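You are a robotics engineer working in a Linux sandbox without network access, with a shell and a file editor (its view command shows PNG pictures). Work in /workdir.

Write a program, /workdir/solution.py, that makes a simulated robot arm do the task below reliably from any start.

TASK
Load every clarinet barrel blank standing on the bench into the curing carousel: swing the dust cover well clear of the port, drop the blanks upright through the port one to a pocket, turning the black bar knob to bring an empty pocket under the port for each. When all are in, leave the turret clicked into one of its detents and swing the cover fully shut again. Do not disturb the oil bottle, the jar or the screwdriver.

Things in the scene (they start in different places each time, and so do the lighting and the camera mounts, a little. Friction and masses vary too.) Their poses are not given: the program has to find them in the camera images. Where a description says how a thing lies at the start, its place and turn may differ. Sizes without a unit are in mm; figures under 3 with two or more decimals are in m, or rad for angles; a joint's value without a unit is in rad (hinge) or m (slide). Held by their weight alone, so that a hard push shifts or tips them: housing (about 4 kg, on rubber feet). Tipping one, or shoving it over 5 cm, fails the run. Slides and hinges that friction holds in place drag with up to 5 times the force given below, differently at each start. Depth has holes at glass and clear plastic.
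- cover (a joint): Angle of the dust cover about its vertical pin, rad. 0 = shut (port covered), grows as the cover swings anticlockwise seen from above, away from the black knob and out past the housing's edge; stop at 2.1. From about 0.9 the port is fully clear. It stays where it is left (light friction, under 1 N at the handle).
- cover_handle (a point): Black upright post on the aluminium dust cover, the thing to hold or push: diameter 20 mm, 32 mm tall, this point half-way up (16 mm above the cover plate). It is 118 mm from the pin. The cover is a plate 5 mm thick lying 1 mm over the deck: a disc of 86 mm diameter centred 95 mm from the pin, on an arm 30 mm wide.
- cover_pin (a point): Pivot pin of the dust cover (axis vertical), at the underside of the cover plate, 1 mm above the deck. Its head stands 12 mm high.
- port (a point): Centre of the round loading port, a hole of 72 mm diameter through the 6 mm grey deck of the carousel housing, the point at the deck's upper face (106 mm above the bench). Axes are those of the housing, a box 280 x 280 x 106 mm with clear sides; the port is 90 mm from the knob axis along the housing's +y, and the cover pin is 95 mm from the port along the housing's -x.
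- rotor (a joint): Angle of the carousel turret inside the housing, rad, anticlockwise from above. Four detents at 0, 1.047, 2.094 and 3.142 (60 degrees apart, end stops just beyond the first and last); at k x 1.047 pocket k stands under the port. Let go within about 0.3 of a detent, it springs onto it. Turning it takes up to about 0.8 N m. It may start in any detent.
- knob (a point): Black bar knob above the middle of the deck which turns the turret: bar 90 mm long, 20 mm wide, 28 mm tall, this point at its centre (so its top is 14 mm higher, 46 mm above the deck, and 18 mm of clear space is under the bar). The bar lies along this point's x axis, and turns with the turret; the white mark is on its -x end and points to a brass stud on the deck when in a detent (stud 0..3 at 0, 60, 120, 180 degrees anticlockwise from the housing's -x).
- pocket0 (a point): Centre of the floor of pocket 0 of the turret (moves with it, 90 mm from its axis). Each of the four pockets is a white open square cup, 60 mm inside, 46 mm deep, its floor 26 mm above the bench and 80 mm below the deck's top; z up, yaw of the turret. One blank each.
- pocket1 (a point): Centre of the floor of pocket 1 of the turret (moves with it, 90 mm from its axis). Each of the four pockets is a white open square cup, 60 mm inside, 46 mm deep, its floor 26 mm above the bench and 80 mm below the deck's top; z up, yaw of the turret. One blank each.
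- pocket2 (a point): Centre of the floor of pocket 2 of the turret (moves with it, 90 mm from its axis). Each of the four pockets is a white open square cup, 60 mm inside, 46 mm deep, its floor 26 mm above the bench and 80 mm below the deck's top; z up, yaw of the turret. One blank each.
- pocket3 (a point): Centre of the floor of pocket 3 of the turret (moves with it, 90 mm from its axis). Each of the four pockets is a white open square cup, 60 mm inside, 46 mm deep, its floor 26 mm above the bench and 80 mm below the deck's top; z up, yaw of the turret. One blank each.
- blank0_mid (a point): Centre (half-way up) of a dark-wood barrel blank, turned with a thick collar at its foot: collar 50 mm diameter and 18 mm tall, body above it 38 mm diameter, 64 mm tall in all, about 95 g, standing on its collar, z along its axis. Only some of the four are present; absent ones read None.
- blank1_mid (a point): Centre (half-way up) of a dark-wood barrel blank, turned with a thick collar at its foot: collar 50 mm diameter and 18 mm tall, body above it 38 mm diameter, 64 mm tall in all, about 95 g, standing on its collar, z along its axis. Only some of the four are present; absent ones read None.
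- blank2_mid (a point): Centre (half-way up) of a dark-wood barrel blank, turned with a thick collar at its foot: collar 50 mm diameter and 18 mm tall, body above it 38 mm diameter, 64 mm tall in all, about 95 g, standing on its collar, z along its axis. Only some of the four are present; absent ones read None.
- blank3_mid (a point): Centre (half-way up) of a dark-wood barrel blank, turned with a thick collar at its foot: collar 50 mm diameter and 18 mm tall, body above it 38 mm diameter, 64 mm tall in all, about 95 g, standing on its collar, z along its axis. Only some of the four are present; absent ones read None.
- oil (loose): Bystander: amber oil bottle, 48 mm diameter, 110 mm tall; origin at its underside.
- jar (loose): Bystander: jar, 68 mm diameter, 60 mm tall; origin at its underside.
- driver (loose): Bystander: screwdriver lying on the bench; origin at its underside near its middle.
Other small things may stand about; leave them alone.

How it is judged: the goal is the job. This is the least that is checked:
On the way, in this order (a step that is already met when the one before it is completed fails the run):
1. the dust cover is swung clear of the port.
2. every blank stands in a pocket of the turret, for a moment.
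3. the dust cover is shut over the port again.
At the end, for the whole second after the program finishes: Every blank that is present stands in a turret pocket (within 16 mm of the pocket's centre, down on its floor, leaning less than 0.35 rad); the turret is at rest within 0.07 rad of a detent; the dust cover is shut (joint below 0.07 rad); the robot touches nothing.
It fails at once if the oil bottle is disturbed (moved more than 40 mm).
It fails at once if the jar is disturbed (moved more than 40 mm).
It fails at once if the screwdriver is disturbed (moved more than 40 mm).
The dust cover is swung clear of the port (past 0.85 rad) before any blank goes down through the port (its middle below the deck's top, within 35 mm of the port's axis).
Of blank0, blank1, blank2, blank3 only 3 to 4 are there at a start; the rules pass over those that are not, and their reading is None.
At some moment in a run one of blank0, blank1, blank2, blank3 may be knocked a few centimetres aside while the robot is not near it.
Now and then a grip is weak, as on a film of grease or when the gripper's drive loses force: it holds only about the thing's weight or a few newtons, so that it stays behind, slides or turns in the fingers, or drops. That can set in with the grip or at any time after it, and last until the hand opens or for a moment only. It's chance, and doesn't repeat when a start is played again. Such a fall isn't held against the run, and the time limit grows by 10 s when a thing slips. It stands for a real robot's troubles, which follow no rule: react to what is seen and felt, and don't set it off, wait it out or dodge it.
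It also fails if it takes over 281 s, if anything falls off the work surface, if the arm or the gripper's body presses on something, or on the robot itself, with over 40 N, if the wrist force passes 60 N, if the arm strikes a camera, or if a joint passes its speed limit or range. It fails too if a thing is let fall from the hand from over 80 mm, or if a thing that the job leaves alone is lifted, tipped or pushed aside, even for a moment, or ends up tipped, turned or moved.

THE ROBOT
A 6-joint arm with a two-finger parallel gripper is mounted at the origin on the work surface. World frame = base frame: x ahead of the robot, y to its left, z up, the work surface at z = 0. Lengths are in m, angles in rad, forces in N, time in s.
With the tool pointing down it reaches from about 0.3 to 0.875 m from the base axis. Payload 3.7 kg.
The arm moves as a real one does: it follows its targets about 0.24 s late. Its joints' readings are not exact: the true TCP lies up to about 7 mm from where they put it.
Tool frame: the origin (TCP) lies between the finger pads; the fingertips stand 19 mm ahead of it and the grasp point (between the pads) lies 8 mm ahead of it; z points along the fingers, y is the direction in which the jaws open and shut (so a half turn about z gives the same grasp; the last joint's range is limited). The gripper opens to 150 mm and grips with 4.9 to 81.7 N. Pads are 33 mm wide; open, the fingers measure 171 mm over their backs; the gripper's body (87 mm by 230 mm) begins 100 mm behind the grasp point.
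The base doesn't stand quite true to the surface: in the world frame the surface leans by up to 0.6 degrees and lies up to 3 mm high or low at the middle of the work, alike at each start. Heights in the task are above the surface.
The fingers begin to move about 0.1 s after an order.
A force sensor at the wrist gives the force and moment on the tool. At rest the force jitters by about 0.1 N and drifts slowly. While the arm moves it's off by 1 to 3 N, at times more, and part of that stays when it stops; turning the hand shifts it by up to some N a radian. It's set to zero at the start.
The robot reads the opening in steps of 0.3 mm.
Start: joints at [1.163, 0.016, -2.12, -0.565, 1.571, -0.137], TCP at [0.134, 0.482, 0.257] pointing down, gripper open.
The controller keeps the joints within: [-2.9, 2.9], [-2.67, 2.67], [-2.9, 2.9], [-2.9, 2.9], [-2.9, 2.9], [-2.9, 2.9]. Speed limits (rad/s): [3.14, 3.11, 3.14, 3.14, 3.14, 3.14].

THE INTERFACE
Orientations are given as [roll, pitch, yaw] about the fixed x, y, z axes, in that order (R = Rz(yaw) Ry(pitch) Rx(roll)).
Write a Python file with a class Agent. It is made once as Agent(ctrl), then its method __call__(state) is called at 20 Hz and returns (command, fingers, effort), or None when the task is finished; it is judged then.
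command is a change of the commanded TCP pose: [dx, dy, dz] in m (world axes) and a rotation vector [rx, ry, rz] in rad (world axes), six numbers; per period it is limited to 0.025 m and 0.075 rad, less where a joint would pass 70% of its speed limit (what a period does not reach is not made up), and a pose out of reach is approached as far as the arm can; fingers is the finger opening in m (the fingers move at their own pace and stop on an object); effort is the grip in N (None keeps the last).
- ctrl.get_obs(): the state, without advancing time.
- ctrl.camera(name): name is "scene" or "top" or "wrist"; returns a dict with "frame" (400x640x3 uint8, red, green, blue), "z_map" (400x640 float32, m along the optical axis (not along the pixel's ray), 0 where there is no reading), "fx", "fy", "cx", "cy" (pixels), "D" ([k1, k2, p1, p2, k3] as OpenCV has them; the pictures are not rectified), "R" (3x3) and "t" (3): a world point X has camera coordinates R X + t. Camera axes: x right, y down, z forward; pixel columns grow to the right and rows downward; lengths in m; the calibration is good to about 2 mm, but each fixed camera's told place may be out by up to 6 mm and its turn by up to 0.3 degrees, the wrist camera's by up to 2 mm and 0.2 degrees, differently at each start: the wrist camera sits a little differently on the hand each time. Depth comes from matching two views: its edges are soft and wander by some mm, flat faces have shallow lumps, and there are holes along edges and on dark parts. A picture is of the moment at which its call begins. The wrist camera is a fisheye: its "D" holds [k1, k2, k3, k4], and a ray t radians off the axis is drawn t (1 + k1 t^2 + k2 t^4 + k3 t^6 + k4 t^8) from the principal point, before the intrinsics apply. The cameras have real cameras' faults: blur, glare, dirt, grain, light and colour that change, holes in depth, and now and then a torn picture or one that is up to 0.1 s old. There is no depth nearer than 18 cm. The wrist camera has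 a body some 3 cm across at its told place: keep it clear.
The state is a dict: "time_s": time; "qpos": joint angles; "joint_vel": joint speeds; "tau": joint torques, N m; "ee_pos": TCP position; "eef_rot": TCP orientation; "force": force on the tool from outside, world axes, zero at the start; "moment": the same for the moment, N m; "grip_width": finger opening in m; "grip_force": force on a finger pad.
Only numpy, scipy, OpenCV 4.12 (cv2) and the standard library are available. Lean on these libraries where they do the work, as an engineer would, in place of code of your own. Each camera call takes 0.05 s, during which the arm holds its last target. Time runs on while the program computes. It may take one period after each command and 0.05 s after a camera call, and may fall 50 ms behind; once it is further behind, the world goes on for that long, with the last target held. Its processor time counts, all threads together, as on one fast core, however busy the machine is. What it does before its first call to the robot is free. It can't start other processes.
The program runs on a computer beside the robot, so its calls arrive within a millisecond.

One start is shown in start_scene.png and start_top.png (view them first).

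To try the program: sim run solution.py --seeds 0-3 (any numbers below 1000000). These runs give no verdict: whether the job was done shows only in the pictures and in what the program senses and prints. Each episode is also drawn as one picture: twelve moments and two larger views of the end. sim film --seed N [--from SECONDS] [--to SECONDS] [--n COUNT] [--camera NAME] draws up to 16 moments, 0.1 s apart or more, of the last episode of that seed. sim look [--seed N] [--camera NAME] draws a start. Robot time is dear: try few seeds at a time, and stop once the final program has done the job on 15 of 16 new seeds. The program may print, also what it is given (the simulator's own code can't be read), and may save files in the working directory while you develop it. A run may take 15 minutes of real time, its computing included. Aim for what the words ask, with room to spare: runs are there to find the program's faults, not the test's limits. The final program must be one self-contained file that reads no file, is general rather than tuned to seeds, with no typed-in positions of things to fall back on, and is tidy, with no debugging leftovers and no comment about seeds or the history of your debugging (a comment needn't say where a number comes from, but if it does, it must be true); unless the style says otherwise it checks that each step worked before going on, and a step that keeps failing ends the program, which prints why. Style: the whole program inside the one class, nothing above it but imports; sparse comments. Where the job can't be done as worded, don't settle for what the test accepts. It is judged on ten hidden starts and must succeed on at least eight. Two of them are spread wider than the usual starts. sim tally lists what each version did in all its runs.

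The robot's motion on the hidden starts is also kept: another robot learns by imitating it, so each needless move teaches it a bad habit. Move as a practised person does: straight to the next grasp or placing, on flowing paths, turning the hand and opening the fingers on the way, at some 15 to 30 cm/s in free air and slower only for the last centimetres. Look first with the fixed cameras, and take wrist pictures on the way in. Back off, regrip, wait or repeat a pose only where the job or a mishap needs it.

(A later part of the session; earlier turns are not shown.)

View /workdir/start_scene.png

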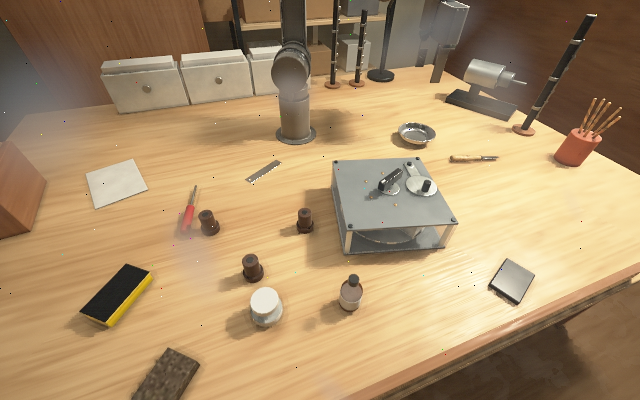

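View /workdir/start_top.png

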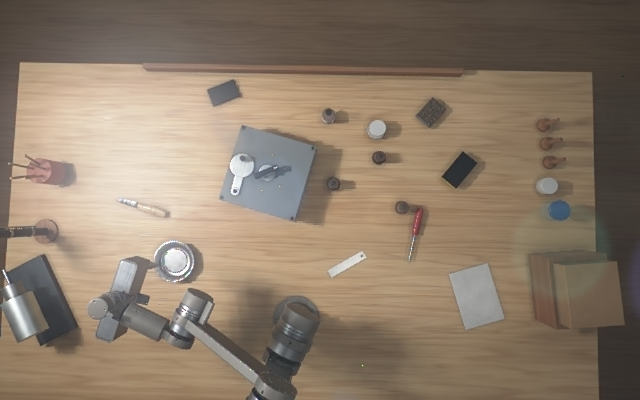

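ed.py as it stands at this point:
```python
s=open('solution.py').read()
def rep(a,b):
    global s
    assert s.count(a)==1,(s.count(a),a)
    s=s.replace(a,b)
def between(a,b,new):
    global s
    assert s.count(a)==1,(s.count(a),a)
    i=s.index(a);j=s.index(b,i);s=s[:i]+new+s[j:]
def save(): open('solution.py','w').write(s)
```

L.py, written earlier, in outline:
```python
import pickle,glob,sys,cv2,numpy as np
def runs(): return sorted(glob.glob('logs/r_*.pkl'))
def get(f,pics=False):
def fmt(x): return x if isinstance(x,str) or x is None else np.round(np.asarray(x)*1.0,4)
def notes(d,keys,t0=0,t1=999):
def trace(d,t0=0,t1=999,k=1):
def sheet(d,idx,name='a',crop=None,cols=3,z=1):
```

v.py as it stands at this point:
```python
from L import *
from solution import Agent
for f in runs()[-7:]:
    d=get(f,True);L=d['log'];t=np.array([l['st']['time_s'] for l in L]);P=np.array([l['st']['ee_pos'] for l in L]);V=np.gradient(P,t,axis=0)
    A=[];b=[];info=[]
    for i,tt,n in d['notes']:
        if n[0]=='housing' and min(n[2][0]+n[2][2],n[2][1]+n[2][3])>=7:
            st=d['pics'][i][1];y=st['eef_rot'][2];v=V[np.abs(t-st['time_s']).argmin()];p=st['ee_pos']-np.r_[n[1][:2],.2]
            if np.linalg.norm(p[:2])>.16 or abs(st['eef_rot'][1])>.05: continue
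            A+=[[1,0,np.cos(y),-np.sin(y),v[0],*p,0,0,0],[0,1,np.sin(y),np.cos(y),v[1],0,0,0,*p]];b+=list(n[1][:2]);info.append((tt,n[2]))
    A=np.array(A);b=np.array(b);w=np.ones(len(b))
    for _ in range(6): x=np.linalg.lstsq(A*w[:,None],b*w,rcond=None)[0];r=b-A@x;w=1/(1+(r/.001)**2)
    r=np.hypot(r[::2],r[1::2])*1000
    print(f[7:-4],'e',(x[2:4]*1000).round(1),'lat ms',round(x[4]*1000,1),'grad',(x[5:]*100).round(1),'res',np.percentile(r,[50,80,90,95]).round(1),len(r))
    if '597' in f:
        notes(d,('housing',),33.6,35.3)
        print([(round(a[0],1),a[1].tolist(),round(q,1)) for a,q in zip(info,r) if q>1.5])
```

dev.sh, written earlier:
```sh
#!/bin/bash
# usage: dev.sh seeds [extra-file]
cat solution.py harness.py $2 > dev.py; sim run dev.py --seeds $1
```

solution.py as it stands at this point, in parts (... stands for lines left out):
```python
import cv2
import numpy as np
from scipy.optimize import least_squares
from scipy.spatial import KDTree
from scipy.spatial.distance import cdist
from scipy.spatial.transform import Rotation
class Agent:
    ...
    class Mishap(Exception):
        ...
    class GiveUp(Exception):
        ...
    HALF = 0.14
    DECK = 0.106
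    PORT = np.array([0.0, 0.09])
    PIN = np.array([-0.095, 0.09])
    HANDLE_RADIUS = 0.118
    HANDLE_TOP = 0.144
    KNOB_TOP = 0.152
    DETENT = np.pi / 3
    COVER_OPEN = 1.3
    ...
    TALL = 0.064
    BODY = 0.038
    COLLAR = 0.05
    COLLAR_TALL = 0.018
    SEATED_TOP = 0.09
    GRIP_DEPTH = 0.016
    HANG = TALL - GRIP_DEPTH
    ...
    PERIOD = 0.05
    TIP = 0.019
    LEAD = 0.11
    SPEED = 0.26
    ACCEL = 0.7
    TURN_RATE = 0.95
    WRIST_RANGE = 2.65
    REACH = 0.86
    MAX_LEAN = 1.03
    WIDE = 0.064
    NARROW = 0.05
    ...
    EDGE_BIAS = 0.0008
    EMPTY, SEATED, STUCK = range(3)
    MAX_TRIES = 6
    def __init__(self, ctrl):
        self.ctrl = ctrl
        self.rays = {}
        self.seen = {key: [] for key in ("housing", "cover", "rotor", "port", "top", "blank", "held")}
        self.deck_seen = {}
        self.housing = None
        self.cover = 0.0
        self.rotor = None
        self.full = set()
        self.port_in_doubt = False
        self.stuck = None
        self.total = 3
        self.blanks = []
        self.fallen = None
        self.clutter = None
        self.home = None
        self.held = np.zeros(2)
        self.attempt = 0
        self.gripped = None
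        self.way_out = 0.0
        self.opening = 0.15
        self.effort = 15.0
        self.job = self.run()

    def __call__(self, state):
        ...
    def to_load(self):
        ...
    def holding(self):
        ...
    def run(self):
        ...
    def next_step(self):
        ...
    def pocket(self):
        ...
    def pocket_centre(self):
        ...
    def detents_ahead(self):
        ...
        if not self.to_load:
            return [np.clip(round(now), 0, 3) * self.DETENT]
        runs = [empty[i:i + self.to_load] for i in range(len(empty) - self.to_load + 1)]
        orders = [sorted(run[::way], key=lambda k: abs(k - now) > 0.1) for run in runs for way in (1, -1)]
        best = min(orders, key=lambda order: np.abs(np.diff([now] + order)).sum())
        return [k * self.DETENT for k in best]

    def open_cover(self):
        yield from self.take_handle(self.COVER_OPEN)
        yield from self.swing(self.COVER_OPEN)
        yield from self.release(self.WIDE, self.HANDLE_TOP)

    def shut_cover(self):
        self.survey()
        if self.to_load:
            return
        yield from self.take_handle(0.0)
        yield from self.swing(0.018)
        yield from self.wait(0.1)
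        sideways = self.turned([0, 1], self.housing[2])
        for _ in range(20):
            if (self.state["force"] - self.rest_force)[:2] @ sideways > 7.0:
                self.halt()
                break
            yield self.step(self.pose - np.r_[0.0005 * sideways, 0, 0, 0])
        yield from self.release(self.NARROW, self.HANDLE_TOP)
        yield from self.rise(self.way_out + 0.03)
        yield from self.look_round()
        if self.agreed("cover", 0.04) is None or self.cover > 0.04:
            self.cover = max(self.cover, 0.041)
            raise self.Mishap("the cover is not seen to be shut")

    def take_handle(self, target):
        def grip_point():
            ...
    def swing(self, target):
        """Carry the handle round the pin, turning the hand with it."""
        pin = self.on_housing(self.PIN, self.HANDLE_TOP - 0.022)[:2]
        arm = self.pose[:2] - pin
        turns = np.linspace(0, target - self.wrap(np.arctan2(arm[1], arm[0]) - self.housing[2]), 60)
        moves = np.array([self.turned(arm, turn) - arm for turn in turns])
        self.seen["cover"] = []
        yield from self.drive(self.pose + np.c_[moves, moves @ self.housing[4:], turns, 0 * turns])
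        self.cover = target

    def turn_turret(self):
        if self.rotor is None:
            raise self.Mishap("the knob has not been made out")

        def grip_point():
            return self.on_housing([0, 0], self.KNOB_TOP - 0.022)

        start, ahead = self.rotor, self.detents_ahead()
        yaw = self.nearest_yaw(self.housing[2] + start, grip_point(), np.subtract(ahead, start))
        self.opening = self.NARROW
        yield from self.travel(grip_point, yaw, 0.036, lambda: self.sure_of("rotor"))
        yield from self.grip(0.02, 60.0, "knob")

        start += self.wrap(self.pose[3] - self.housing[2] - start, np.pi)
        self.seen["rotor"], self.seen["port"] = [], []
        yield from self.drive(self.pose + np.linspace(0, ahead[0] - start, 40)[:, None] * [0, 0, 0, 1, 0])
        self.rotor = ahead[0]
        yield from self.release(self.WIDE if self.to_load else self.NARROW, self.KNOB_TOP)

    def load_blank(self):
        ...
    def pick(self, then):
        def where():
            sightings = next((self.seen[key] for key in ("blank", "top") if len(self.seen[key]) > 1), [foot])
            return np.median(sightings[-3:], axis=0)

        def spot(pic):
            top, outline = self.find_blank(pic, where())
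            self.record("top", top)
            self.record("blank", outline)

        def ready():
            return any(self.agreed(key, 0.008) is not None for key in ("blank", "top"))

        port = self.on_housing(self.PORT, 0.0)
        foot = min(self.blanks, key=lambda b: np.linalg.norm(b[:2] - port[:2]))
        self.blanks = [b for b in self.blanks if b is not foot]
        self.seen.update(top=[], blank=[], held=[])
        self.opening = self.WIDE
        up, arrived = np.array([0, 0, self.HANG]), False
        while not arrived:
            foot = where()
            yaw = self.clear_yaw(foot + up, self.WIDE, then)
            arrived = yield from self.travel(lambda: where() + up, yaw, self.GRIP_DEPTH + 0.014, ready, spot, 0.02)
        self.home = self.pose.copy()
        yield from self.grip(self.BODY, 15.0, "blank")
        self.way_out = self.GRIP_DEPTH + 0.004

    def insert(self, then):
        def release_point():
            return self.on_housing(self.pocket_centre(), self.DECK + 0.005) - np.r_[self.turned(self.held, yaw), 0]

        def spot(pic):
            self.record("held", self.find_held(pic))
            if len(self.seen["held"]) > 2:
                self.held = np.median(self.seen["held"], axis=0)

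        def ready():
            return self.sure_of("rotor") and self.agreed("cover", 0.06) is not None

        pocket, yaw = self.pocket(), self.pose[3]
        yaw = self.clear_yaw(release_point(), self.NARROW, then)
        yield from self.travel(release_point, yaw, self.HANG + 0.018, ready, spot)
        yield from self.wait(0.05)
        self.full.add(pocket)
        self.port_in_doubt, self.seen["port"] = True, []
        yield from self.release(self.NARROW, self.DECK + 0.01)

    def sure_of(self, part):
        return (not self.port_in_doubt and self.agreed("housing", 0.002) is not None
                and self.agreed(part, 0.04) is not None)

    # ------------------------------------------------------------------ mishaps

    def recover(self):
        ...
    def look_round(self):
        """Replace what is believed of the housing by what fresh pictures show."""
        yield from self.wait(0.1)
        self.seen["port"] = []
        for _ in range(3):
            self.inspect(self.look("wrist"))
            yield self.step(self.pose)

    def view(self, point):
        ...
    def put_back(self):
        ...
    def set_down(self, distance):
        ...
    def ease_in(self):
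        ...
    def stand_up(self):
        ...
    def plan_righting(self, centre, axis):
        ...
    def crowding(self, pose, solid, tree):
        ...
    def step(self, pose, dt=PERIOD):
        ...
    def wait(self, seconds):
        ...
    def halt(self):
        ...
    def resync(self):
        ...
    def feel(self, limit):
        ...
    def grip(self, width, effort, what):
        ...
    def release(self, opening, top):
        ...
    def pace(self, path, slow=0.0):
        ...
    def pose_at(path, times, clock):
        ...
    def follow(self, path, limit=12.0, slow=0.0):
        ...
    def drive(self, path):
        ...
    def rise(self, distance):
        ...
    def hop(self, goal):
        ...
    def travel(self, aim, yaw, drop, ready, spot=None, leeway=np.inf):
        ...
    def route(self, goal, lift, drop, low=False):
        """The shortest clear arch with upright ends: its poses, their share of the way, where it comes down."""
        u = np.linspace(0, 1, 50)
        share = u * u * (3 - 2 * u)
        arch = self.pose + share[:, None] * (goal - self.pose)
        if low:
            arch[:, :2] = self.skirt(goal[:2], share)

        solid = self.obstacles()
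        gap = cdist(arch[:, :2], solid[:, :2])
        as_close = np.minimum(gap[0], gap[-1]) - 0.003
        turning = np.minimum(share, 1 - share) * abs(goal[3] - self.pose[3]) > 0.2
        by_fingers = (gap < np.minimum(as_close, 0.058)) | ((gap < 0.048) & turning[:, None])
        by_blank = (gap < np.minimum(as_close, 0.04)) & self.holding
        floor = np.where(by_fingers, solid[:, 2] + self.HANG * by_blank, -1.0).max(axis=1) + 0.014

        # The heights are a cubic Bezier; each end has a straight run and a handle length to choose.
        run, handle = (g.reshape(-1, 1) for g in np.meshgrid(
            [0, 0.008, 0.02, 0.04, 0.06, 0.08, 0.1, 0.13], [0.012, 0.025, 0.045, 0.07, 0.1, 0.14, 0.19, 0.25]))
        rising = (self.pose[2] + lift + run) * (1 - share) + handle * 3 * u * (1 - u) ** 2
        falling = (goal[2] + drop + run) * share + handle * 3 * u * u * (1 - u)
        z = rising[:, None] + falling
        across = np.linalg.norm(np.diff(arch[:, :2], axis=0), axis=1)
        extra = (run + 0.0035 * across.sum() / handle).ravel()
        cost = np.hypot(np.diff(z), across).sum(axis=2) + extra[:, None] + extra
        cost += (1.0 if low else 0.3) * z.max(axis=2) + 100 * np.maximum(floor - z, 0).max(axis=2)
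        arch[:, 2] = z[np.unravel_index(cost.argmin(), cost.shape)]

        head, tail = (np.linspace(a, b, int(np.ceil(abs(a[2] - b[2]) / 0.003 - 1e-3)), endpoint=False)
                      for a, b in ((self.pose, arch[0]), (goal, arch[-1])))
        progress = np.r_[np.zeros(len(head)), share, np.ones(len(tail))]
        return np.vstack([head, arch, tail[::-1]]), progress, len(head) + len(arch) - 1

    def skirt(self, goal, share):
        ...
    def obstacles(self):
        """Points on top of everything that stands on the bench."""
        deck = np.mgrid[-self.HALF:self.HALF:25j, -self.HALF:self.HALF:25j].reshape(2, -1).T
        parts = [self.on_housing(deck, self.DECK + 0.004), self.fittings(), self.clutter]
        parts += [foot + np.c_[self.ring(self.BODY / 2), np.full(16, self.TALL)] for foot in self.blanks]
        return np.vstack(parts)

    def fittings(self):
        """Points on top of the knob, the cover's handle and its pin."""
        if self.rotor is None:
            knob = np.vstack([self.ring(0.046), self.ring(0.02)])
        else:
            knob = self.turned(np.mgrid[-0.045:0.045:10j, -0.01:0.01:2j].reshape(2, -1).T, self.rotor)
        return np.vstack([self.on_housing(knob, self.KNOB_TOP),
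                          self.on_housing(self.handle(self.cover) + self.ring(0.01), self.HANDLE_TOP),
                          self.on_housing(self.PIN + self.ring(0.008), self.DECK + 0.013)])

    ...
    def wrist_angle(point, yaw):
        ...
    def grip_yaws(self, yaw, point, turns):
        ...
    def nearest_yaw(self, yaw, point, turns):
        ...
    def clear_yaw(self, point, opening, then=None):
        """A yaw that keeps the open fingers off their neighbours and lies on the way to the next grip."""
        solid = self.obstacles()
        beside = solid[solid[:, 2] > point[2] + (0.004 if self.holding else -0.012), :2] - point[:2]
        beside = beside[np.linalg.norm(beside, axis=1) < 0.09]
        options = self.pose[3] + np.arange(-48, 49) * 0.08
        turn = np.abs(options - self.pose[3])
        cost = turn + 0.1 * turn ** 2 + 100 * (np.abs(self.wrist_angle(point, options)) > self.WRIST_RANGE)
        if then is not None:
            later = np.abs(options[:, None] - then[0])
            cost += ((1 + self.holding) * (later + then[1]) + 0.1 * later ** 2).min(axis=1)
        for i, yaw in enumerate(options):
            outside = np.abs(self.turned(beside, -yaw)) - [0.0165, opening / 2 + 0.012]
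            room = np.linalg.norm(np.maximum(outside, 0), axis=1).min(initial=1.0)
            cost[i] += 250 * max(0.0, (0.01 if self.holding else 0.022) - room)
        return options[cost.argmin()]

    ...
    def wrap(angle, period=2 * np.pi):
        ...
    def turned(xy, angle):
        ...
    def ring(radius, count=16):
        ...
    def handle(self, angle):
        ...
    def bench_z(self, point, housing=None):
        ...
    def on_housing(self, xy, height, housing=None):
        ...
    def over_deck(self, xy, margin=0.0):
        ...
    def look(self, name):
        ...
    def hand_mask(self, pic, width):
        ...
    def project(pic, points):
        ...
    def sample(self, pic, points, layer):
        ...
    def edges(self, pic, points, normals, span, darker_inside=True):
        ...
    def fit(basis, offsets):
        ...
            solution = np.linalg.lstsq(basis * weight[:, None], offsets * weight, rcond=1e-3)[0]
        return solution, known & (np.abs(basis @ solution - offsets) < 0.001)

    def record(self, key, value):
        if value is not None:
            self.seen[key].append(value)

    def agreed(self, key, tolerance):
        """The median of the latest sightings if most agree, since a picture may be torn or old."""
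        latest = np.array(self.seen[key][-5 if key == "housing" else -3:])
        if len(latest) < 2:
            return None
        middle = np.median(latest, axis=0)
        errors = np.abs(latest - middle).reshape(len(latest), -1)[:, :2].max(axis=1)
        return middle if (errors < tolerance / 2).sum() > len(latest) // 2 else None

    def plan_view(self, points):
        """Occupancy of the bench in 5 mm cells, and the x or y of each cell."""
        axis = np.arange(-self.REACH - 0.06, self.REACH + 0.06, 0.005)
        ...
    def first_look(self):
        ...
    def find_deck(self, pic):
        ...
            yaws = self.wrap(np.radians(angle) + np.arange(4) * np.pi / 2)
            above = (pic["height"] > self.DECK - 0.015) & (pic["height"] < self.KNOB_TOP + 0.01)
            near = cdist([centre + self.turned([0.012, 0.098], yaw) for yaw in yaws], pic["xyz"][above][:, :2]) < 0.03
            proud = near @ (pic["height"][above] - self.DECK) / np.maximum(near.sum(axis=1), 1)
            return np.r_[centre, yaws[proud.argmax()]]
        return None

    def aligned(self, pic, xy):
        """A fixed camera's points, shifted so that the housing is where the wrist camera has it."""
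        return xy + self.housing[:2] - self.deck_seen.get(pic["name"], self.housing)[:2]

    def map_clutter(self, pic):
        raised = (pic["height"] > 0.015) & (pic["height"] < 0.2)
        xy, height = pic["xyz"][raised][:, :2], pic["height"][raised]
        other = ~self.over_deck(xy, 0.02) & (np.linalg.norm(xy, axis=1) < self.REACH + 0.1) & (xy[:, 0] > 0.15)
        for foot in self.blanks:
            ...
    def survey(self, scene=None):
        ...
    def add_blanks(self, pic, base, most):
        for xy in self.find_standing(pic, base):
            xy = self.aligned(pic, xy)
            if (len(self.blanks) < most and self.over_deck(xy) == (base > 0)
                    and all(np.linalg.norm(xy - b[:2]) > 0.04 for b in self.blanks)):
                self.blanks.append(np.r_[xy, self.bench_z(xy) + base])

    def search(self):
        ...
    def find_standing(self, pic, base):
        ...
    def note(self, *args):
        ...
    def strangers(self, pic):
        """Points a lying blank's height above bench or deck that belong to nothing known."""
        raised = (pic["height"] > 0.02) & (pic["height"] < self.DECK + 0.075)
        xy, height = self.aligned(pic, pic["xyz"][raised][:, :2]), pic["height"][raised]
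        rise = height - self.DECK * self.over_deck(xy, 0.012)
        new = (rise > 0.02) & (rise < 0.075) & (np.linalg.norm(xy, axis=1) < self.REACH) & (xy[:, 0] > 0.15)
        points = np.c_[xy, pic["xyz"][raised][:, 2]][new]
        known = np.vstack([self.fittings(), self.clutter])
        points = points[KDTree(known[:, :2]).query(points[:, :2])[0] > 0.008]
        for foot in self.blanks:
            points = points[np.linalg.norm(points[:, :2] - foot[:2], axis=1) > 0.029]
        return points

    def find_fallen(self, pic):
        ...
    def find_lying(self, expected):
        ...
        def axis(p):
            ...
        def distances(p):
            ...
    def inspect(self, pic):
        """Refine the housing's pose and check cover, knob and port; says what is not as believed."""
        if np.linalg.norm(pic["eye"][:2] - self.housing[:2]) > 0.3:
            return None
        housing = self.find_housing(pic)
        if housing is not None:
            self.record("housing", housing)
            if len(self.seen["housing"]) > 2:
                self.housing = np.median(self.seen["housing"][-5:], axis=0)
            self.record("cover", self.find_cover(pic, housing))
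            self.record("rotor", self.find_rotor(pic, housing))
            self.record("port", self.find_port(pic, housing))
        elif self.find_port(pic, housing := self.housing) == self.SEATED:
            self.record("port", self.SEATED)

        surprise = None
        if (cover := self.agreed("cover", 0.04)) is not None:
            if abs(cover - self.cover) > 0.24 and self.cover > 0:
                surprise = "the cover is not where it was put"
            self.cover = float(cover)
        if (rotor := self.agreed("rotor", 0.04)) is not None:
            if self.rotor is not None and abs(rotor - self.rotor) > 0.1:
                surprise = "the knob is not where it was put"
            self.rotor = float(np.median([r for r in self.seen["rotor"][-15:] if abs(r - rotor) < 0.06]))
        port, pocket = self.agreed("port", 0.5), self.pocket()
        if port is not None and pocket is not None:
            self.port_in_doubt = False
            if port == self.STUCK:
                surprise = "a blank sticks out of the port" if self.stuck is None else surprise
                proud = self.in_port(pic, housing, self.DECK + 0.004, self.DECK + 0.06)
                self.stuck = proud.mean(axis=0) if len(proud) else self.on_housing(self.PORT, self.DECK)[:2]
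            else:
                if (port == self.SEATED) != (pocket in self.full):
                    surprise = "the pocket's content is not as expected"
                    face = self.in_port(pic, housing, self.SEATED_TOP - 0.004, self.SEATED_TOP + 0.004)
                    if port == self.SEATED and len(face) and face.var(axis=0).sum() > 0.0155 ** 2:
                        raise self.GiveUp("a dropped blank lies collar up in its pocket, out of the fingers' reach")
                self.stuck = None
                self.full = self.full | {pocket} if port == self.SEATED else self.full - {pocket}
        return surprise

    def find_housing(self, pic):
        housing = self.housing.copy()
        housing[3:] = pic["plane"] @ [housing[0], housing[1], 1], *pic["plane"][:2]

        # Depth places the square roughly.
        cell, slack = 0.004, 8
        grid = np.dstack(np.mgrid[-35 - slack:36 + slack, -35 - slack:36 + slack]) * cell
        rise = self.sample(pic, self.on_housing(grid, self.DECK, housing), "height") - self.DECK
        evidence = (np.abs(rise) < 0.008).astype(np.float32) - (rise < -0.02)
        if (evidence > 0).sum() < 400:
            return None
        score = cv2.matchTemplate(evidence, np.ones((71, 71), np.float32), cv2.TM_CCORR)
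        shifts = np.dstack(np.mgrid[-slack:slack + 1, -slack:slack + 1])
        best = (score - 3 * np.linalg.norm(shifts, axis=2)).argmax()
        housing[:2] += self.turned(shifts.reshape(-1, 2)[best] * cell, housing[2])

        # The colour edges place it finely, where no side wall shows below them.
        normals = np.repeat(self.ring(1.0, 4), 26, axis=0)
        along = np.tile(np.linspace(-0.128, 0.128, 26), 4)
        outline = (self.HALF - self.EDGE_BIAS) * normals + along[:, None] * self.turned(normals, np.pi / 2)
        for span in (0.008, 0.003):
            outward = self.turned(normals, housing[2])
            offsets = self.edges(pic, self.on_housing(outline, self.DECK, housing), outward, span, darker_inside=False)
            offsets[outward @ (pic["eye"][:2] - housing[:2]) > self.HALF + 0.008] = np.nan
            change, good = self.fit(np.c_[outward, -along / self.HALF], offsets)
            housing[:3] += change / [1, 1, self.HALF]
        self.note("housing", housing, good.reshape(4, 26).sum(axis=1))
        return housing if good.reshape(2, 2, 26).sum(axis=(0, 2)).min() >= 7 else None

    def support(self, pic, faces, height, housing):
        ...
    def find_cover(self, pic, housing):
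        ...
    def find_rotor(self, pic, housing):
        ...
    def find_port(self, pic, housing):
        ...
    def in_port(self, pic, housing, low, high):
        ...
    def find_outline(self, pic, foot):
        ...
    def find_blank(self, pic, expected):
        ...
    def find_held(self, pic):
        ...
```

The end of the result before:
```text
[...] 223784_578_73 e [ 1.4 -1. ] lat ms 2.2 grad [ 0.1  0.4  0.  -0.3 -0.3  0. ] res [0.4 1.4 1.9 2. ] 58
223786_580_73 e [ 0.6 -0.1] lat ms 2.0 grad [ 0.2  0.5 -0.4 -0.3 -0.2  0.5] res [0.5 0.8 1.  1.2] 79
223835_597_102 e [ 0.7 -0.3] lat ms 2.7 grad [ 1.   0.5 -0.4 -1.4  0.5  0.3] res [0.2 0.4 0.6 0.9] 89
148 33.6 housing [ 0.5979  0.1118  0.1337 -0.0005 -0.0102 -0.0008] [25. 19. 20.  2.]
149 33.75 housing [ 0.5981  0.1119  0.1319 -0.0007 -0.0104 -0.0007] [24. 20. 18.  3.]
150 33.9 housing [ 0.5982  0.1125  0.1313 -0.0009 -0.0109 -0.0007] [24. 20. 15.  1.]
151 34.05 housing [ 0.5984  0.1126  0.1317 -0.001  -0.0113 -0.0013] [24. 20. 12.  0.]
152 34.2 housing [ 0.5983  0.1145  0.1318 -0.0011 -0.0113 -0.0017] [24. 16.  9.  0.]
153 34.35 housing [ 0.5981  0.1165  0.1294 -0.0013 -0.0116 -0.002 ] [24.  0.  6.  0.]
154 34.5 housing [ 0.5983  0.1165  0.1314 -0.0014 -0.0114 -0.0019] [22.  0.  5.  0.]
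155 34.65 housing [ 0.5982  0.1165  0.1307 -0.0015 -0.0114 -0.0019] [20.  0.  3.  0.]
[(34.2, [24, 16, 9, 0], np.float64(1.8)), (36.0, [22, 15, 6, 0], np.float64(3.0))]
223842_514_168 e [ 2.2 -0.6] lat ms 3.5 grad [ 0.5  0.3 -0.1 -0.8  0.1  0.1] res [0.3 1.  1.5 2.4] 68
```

```bash
cd /workdir; python3 - <<'E'
from ed import *
import ed
rep("> self.HALF + 0.008] = np.nan","> self.HALF - 0.012] = np.nan")
rep("        self.deck_seen = {}\n","        self.confirmed = set()\n        self.deck_seen = {}\n")
between("    def sure_of(","    # ----",'''    def sure_of(self, *parts):
        return not self.port_in_doubt and self.confirmed >= {"housing", *parts}

''')
rep('''        def ready():
            return self.sure_of("rotor") and self.agreed("cover", 0.06) is not None

''','')
rep("self.HANG + 0.018, ready, spot)",'self.HANG + 0.018, lambda: self.sure_of("rotor", "cover"), spot)')
rep('''        self.seen["cover"] = []
''','''        self.forget("cover")
''')
rep('''self.seen["rotor"], self.seen["port"] = [], []''','self.forget("rotor", "port")')
rep('''self.seen.update(top=[], blank=[], held=[])''','self.forget("top", "blank", "held")')
rep('''        self.port_in_doubt, self.seen["port"] = True, []
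''','''        self.port_in_doubt = True
        self.forget("port")
''')
rep('''        self.seen["port"] = []
''','''        self.forget("port")
''')
rep('''if self.agreed("cover", 0.04) is None or self.cover > 0.04:''','''if "cover" not in self.confirmed or self.cover > 0.04:''')
rep('''    def agreed(self''','''    def forget(self, *keys):
        self.seen.update({key: [] for key in keys})
        self.confirmed -= set(keys)

    def agreed(self''')
rep('''        middle = np.median(latest, axis=0)
        errors = np.abs(latest - middle).reshape(len(latest), -1)[:, :2].max(axis=1)
        return middle if (errors < tolerance / 2).sum() > len(latest) // 2 else None
''','''        middle = np.median(latest, axis=0)
        errors = np.abs(latest - middle).reshape(len(latest), -1)[:, :2].max(axis=1)
        if (errors < tolerance / 2).sum() <= len(latest) // 2:
            return None
        self.confirmed.add(key)
        return middle
''')
rep('''            if len(self.seen["housing"]) > 2:
                self.housing = np.median(self.seen["housing"][-5:], axis=0)
''','''            if (settled := self.agreed("housing", 0.004)) is not None:
                self.housing = settled
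''')
rep('''            return any(self.agreed(key, 0.008) is not None for key in ("blank", "top"))''','''            return any(self.agreed(key, 0.008) is not None for key in ("blank", "top"))''')
rep("((1 + self.holding) * (later + then[1]) + 0.1 * later ** 2)","((1 + self.holding) * later + then[1] + 0.1 * later ** 2)")
rep('''        extra = (run + 0.0035 * across.sum() / handle).ravel()
        cost = np.hypot(np.diff(z), across).sum(axis=2) + extra[:, None] + extra
        cost += (1.0 if low else 0.3)''','''        corner = 0.0035 * across.sum() / handle
        cost = np.hypot(np.diff(z), across).sum(axis=2) + (run + corner * (lift > 0)) + (run + corner * (drop > 0)).T
        cost += (2.0 if low else 0.3)''')
# clutter in the wrist camera's frame
rep('''    def aligned(self, pic, xy):
        """A fixed camera's points, shifted so that the housing is where the wrist camera has it."""
        return xy + self.housing[:2] - self.deck_seen.get(pic["name"], self.housing)[:2]
''','''    def offset(self, name):
        """The shift that puts a fixed camera's view of the housing where the wrist camera has it."""
        return self.housing[:2] - self.deck_seen.get(name, self.housing)[:2]
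''')
rep("xy = self.aligned(pic, xy)",'xy = xy + self.offset(pic["name"])')
rep('''self.aligned(pic, pic["xyz"][raised][:, :2])''','''pic["xyz"][raised][:, :2] + self.offset(pic["name"])''')
rep("self.fittings(), self.clutter]\n","self.fixtures()]\n")
rep('''        known = np.vstack([self.fittings(), self.clutter])
        points = points[KDTree(known[:, :2])''','''        points = points[KDTree(self.fixtures()[:, :2])''')
rep('''    def fittings(self):
        """Points on top of the knob, the cover's handle and its pin."""''','''    def fixtures(self):
        """Points on top of the knob, the cover's handle and pin, and the things to be left alone."""''')
rep('''self.DECK + 0.013)])''','''self.DECK + 0.013),
                          self.clutter + np.r_[self.offset("scene"), 0]])''')
rep('''    def open_cover(self):
''','''    def open_cover(self):
        if self.attempt > 2 and not self.seen["cover"] and self.cover == 0:
            # No handle where it was expected: the port is on another side of the square.
            self.housing[2], self.rotor = self.wrap(self.housing[2] + np.pi / 2), None
            self.forget("housing", "rotor")
''')
save()
E
cat > inj3.py <<'E'

H=Agent
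class Agent(H):
    k=0;b=0;c=0
    def grip(s,w,e,what):
        if what=='knob' and s.k==0: s.k=1;e=4.9
        yield from super().grip(w,e,what)
    def __call__(s,st):
        r=super().__call__(st)
        if r is None: return r
        if s.c==0 and s.gripped==.02 and s.effort==8 and s.pose[3]-s.housing[2]>.55: s.c=1
        if 0<s.c<5: s.c+=1; return r[0],.05,r[2]
        return r
    def insert(s,then):
        if s.b<2 and len(s.full)==s.b+1:
            s.b+=1
            yaw=s.clear_yaw(s.on_housing(s.PORT,s.DECK),.05,then)
            off=[.0095,0] if s.b==1 else [-.008,.008]
            yield from s.travel(lambda:s.on_housing(s.PORT+off,s.DECK+.018),yaw,.06,lambda:True)
            yield from s.wait(.2)
            s.full.add(s.pocket());s.port_in_doubt=True;s.forget('port');print('off-centre release',s.state['time_s'])
            yield from s.release(.05,s.DECK+.03)
            return
        yield from super().insert(then)
E
./dev.sh 8 inj3.py
```

```text
seed 8: ran (70.3 s, 0.35 s of it while the program computed)
  peaks (forces smoothed over 0.04 s; joint_speed as a share of its limit): {'wrist_N': 10.37, 'joint_speed': 0.45}
  printed:
    4.2 s, open_cover: the grip slipped
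    8.1 s, open_cover: no clear view of the goal
    9.8 s, recovering: the cover is not where it was put
    25.8 s, turn_turret: the grip slipped
    off-centre release 36.9
    37.3 s, turn_turret: a blank sticks out of the port
    46.2 s, turn_turret: no clear view of the goal
    51.0 s, turn_turret: no clear view of the goal
    56.0 s, turn_turret: no clear view of the goal
    60.9 s, turn_turret: no clear view of the goal
    65.8 s, turn_turret: no clear view of the goal
    Giving up: turn_turret keeps failing: no clear view of the goal
    /workdir/logs/r_224314_521_166.pkl open@0.0 open@5.5 open@12.3 load@15.6 turn@23.4 turn@27.1 load@30.1 turn@37.1 ease@38.6 turn@43.5 turn@48.8 turn@53.7 turn@58.6 turn@63.5 turn@68.4
seed 8 drawn, picture: /workdir/pics/film_25_8.png
1 run
```

```bash
cd /workdir; cat > v.py <<'E'
from L import *
d=get(runs()[-1],True)
for e in d['ev']: print(*map(fmt,e))
notes(d,('housing','cover'),4,11);notes(d,('port',),36,45);trace(d,39.5,42,2)
T=np.array([p[1]['time_s'] for p in d['pics']]);W=[i for i,p in enumerate(d['pics']) if p[0]=='wrist']
sheet(d,[min(W,key=lambda i:abs(T[i]-t)) for t in(5.3,7,9.7,26.9,37.2,38.4,39.6,42.4,43.4)],crop=(100,300,200,460),z=2.4)
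E
python3 v.py
```

View /workdir/pics/a.png

```text
0.0 open_cover 3.0 0.0 None [ 0.5216  0.1664 -0.0768  0.0008 -0.0035 -0.0084]
5.5 open_cover 3.0 0.0255 1.1418 [ 0.5095  0.1745 -0.06   -0.0006 -0.0118 -0.0032]
12.35 open_cover 3.0 0.6422 1.144 [ 0.509   0.1752 -0.0587 -0.0007 -0.0118 -0.0032]
15.6 load_blank 3.0 1.3 1.144 [ 0.5093  0.1752 -0.0595 -0.0007 -0.0116 -0.0033]
23.45 turn_turret 2.0 1.304 1.1422 [ 0.5094  0.1754 -0.0631 -0.0008 -0.0107 -0.0002]
27.05 turn_turret 2.0 1.304 1.1588 [ 0.5089  0.1749 -0.059  -0.0004 -0.0104  0.0003]
30.15 load_blank 2.0 1.304 2.0944 [ 0.5088  0.1749 -0.0603 -0.0004 -0.0101  0.0005]
37.1 turn_turret 1.0 1.304 2.0904 [ 0.509   0.1755 -0.0601 -0.0007 -0.0119 -0.001 ]
38.65 ease_in 1.0 1.304 2.0901 [ 0.5092  0.1749 -0.061  -0.0008 -0.0117 -0.0014]
43.55 turn_turret 1.0 1.304 2.084 [ 0.5102  0.1761 -0.0615 -0.0012 -0.0108 -0.0009]
48.8 turn_turret 1.0 1.304 2.0826 [ 0.5094  0.1752 -0.0604 -0.001  -0.0117 -0.0016]
53.7 turn_turret 1.0 1.304 2.0835 [ 0.5092  0.1752 -0.0606 -0.001  -0.0116 -0.0014]
58.6 turn_turret 1.0 1.304 2.083 [ 0.5097  0.1752 -0.0595 -0.001  -0.0117 -0.0014]
63.5 turn_turret 1.0 1.304 2.0829 [ 0.5095  0.1753 -0.0604 -0.001  -0.0117 -0.0014]
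68.4 turn_turret 1.0 1.304 2.0834 [ 0.5094  0.1752 -0.0603 -0.001  -0.0116 -0.0013]
19 5.2 housing [ 0.5115  0.1984 -0.0595 -0.0008 -0.0109 -0.0046] [23.  0.  0.  0.]
20 5.3 housing [ 0.5116  0.1984 -0.0595 -0.0008 -0.0109 -0.0046] [23.  0.  0.  0.]
21 5.4 housing [ 0.5116  0.1984 -0.0597 -0.0008 -0.0111 -0.0046] [24.  0.  0.  0.]
24 5.65 housing [ 0.5116  0.1984 -0.0607 -0.0007 -0.0112 -0.0047] [23.  0.  0.  0.]
25 5.8 housing [ 0.5116  0.1984 -0.0598 -0.0008 -0.0109 -0.0045] [21.  0.  0.  0.]
26 5.95 housing [ 0.5106  0.1892 -0.0562 -0.0008 -0.011  -0.0045] [26.  0.  0.  1.]
27 6.1 housing [ 0.5094  0.1745 -0.0612 -0.0007 -0.0112 -0.0044] [23.  0.  0.  7.]
27 6.1 cover 0.66 0.9444 0.6461 0.1186 14.0
28 6.25 housing [ 0.5094  0.1747 -0.0618 -0.0007 -0.0112 -0.004 ] [25.  0.  0. 10.]
28 6.25 cover 0.656 0.6111 0.6484 0.1179 4.0
29 6.4 housing [ 0.5094  0.1744 -0.0613 -0.0007 -0.0118 -0.0038] [24.  0.  0.  9.]
30 6.55 housing [ 0.5094  0.1743 -0.0611 -0.0006 -0.0118 -0.0035] [25.  0.  0. 16.]
31 6.7 housing [ 0.5095  0.1744 -0.0581 -0.0006 -0.0116 -0.0033] [24.  6.  0. 17.]
32 6.85 housing [ 0.5095  0.1744 -0.058  -0.0006 -0.0117 -0.0032] [26.  6.  0. 17.]
33 7.0 housing [ 0.5096  0.1744 -0.0582 -0.0006 -0.0117 -0.0033] [24.  2.  0. 17.]
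34 7.15 housing [ 0.5095  0.1744 -0.058  -0.0007 -0.0116 -0.0032] [24.  4.  0. 17.]
35 7.3 housing [ 0.5095  0.1744 -0.0587 -0.0007 -0.0116 -0.0032] [26.  3.  0. 17.]
36 7.45 housing [ 0.5096  0.1743 -0.0587 -0.0006 -0.0118 -0.0032] [26.  0.  0. 17.]
37 7.6 housing [ 0.5095  0.1742 -0.0591 -0.0006 -0.0118 -0.0031] [26.  0.  0. 17.]
38 7.75 housing [ 0.5095  0.1742 -0.0587 -0.0006 -0.0117 -0.0032] [26.  0.  0. 17.]
39 7.9 housing [ 0.5095  0.1743 -0.0584 -0.0006 -0.0118 -0.0032] [26.  3.  0. 17.]
40 8.05 housing [ 0.5095  0.1744 -0.059  -0.0007 -0.0116 -0.0033] [26.  4.  0. 17.]
41 9.1 housing [ 0.5094  0.1745 -0.0601 -0.0006 -0.0117 -0.0033] [26.  4.  0. 19.]
42 9.2 housing [ 0.5095  0.1745 -0.0597 -0.0006 -0.0119 -0.0033] [25.  4.  0. 19.]
43 9.3 housing [ 0.5095  0.1744 -0.0586 -0.0006 -0.0118 -0.0032] [25.  3.  0. 19.]
46 9.55 housing [ 0.5095  0.1745 -0.0585 -0.0006 -0.0116 -0.0031] [25.  3.  0. 19.]
47 9.7 housing [ 0.5095  0.1744 -0.0601 -0.0007 -0.0116 -0.0032] [25.  0.  0. 19.]
48 9.85 housing [ 0.509   0.1748 -0.0577 -0.0006 -0.0116 -0.0033] [25.  8.  0. 19.]
48 9.85 cover 0.632 0.7222 0.6379 0.1191 14.0
49 10.9 housing [ 0.5091  0.175  -0.0601 -0.0007 -0.0121 -0.0031] [25. 12.  0. 24.]
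49 10.9 cover 0.64 1.0 0.6438 0.1181 14.0
50 11.0 housing [ 0.5091  0.1749 -0.0611 -0.0007 -0.0118 -0.0032] [25.  4.  0. 25.]
50 11.0 cover 0.6453 0.8889 0.6459 0.118 14.0
171 37.15 port [0.     0.     0.9722]
172 37.3 port [0. 0. 1.]
173 38.35 port [0.     0.6389 0.25  ]
174 38.45 port [0.     0.6667 0.25  ]
175 38.55 port [0.     0.6667 0.2778]
178 39.25 port [0.     0.6389 0.25  ]
179 39.4 port [0.     0.6389 0.3056]
180 39.55 port [0.     0.6389 0.3333]
181 39.7 port [0.     0.6667 0.1944]
182 39.85 port [0.     0.6667 0.2222]
183 40.0 port [0.     0.5556 0.3056]
184 40.15 port [0.     0.6389 0.3056]
185 40.3 port [0.     0.6389 0.3333]
186 40.45 port [0.     0.6389 0.3333]
187 42.45 port [0.     0.5833 0.3333]
188 42.6 port [0.     0.5833 0.3611]
189 42.75 port [0.     0.6111 0.3333]
190 42.9 port [0.     0.5556 0.3333]
191 43.05 port [0.     0.6111 0.2778]
192 43.25 port [0.     0.5556 0.3056]
193 43.35 port [0.     0.5556 0.25  ]
194 43.45 port [0.     0.5556 0.25  ]
197 43.7 port [0.     0.5833 0.3056]
198 43.85 port [0.     0.5556 0.2778]
199 44.0 port [0.     0.5833 0.3056]
200 44.15 port [0.     0.5833 0.3333]
201 44.3 port [0.     0.6667 0.25  ]
202 44.45 port [0.     0.6111 0.2778]
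203 44.6 port [0.     0.6389 0.2222]
204 44.75 port [0.     0.0278 0.1389]
205 44.9 port [0. 0. 0.]
39.50 [ 0.521  0.265  0.21  -1.33   0.   ] [ 2.1 -0.2  3. ] [ 1.5  2.2 -0.9] -0.01 w 90.0/90 f 0
39.65 [ 0.52   0.265  0.204 -1.472  0.   ] [ 2.9 -0.5  7.4] [1.1 2.3 0.1] -0.01 w 90.0/90 f 0
39.80 [ 0.518  0.265  0.198 -1.615  0.   ] [ 3.2 -0.9 10.4] [-0.1  3.4  0.3] 0.0 w 90.0/90 f 0
39.95 [ 0.516  0.265  0.19  -1.757  0.   ] [ 3.2 -0.9 12.3] [ 0.9  4.3 -1.5] -0.01 w 90.0/90 f 0
40.10 [ 0.515  0.265  0.182 -1.856  0.   ] [ 2.7 -0.9 13. ] [ 2.3  3.  -0.4] 0.01 w 90.0/90 f 0
40.25 [ 0.515  0.265  0.171 -1.87   0.   ] [ 1.2 -0.9 15.6] [2.1 1.5 0.4] 0.01 w 90.0/90 f 0
40.40 [ 0.515  0.265  0.149 -1.87   0.   ] [ 1.2 -0.6 27.8] [ 2.   3.  -0.5] 0.01 w 90.0/90 f 0
40.55 [ 0.515  0.265  0.132 -1.87   0.   ] [ 1.4 -0.2 26.4] [ 2.7  1.1 -0.7] 0.02 w 90.0/90 f 0
40.65 [ 0.515  0.265  0.124 -1.87   0.   ] [ 0.6 -0.5 20.4] [2.4 2.6 0.2] 0.02 w 90.0/90 f 0
40.75 [ 0.515  0.265  0.117 -1.87   0.   ] [ 0.5 -0.5 15.6] [ 3.5  3.6 -0.9] 0.02 w 90.0/90 f 0
40.85 [ 0.515  0.265  0.111 -1.87   0.   ] [ 0.3 -0.6 11.4] [ 3.   2.  -0.7] 0.02 w 90.0/90 f 0
40.95 [ 0.515  0.265  0.109 -1.87   0.   ] [ 0.4 -0.4  6.6] [ 1.5  3.2 -0.9] 0.02 w 90.0/90 f 0
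41.05 [ 0.515  0.265  0.109 -1.87   0.   ] [ 0.1 -0.2  1.8] [ 1.8  3.  -0.5] 0.02 w 90.0/34 f 0
41.15 [ 0.515  0.265  0.109 -1.87   0.   ] [ 0.1 -0.1  0.2] [ 1.9  2.8 -0.4] 0.02 w 86.1/34 f 0
41.25 [ 0.515  0.265  0.109 -1.87   0.   ] [0.3 0.1 0.5] [ 2.   3.  -0.2] 0.02 w 70.9/34 f 0
41.35 [ 0.515  0.265  0.109 -1.87   0.   ] [0.4 0.2 0.5] [1.9 2.9 0.1] 0.02 w 53.3/34 f 0
41.45 [ 0.515  0.265  0.109 -1.87   0.   ] [0.3 0.1 0.4] [ 2.   3.1 -0. ] 0.02 w 37.8/34 f 0
41.55 [ 0.515  0.265  0.109 -1.87   0.   ] [-0.   0.2  0.3] [-0.9  3.4  1.4] 0.02 w 34.6/34 f 1
41.65 [ 0.515  0.265  0.109 -1.87   0.   ] [-0.1  0.3  0.2] [-1.1  3.2  1.6] 0.01 w 34.0/34 f 1
41.75 [ 0.515  0.265  0.109 -1.87   0.   ] [-0.2  0.3  0.2] [-0.9  3.5  1.6] 0.02 w 34.0/56 f 1
41.85 [ 0.515  0.265  0.109 -1.87   0.   ] [-0.1  0.2  0.2] [2.2 2.5 0.1] 0.03 w 37.8/56 f 0
41.95 [ 0.515  0.265  0.113 -1.87   0.   ] [-0.1  0.1 -3.4] [ 1.9  2.7 -0.1] 0.02 w 51.9/56 f 0
```

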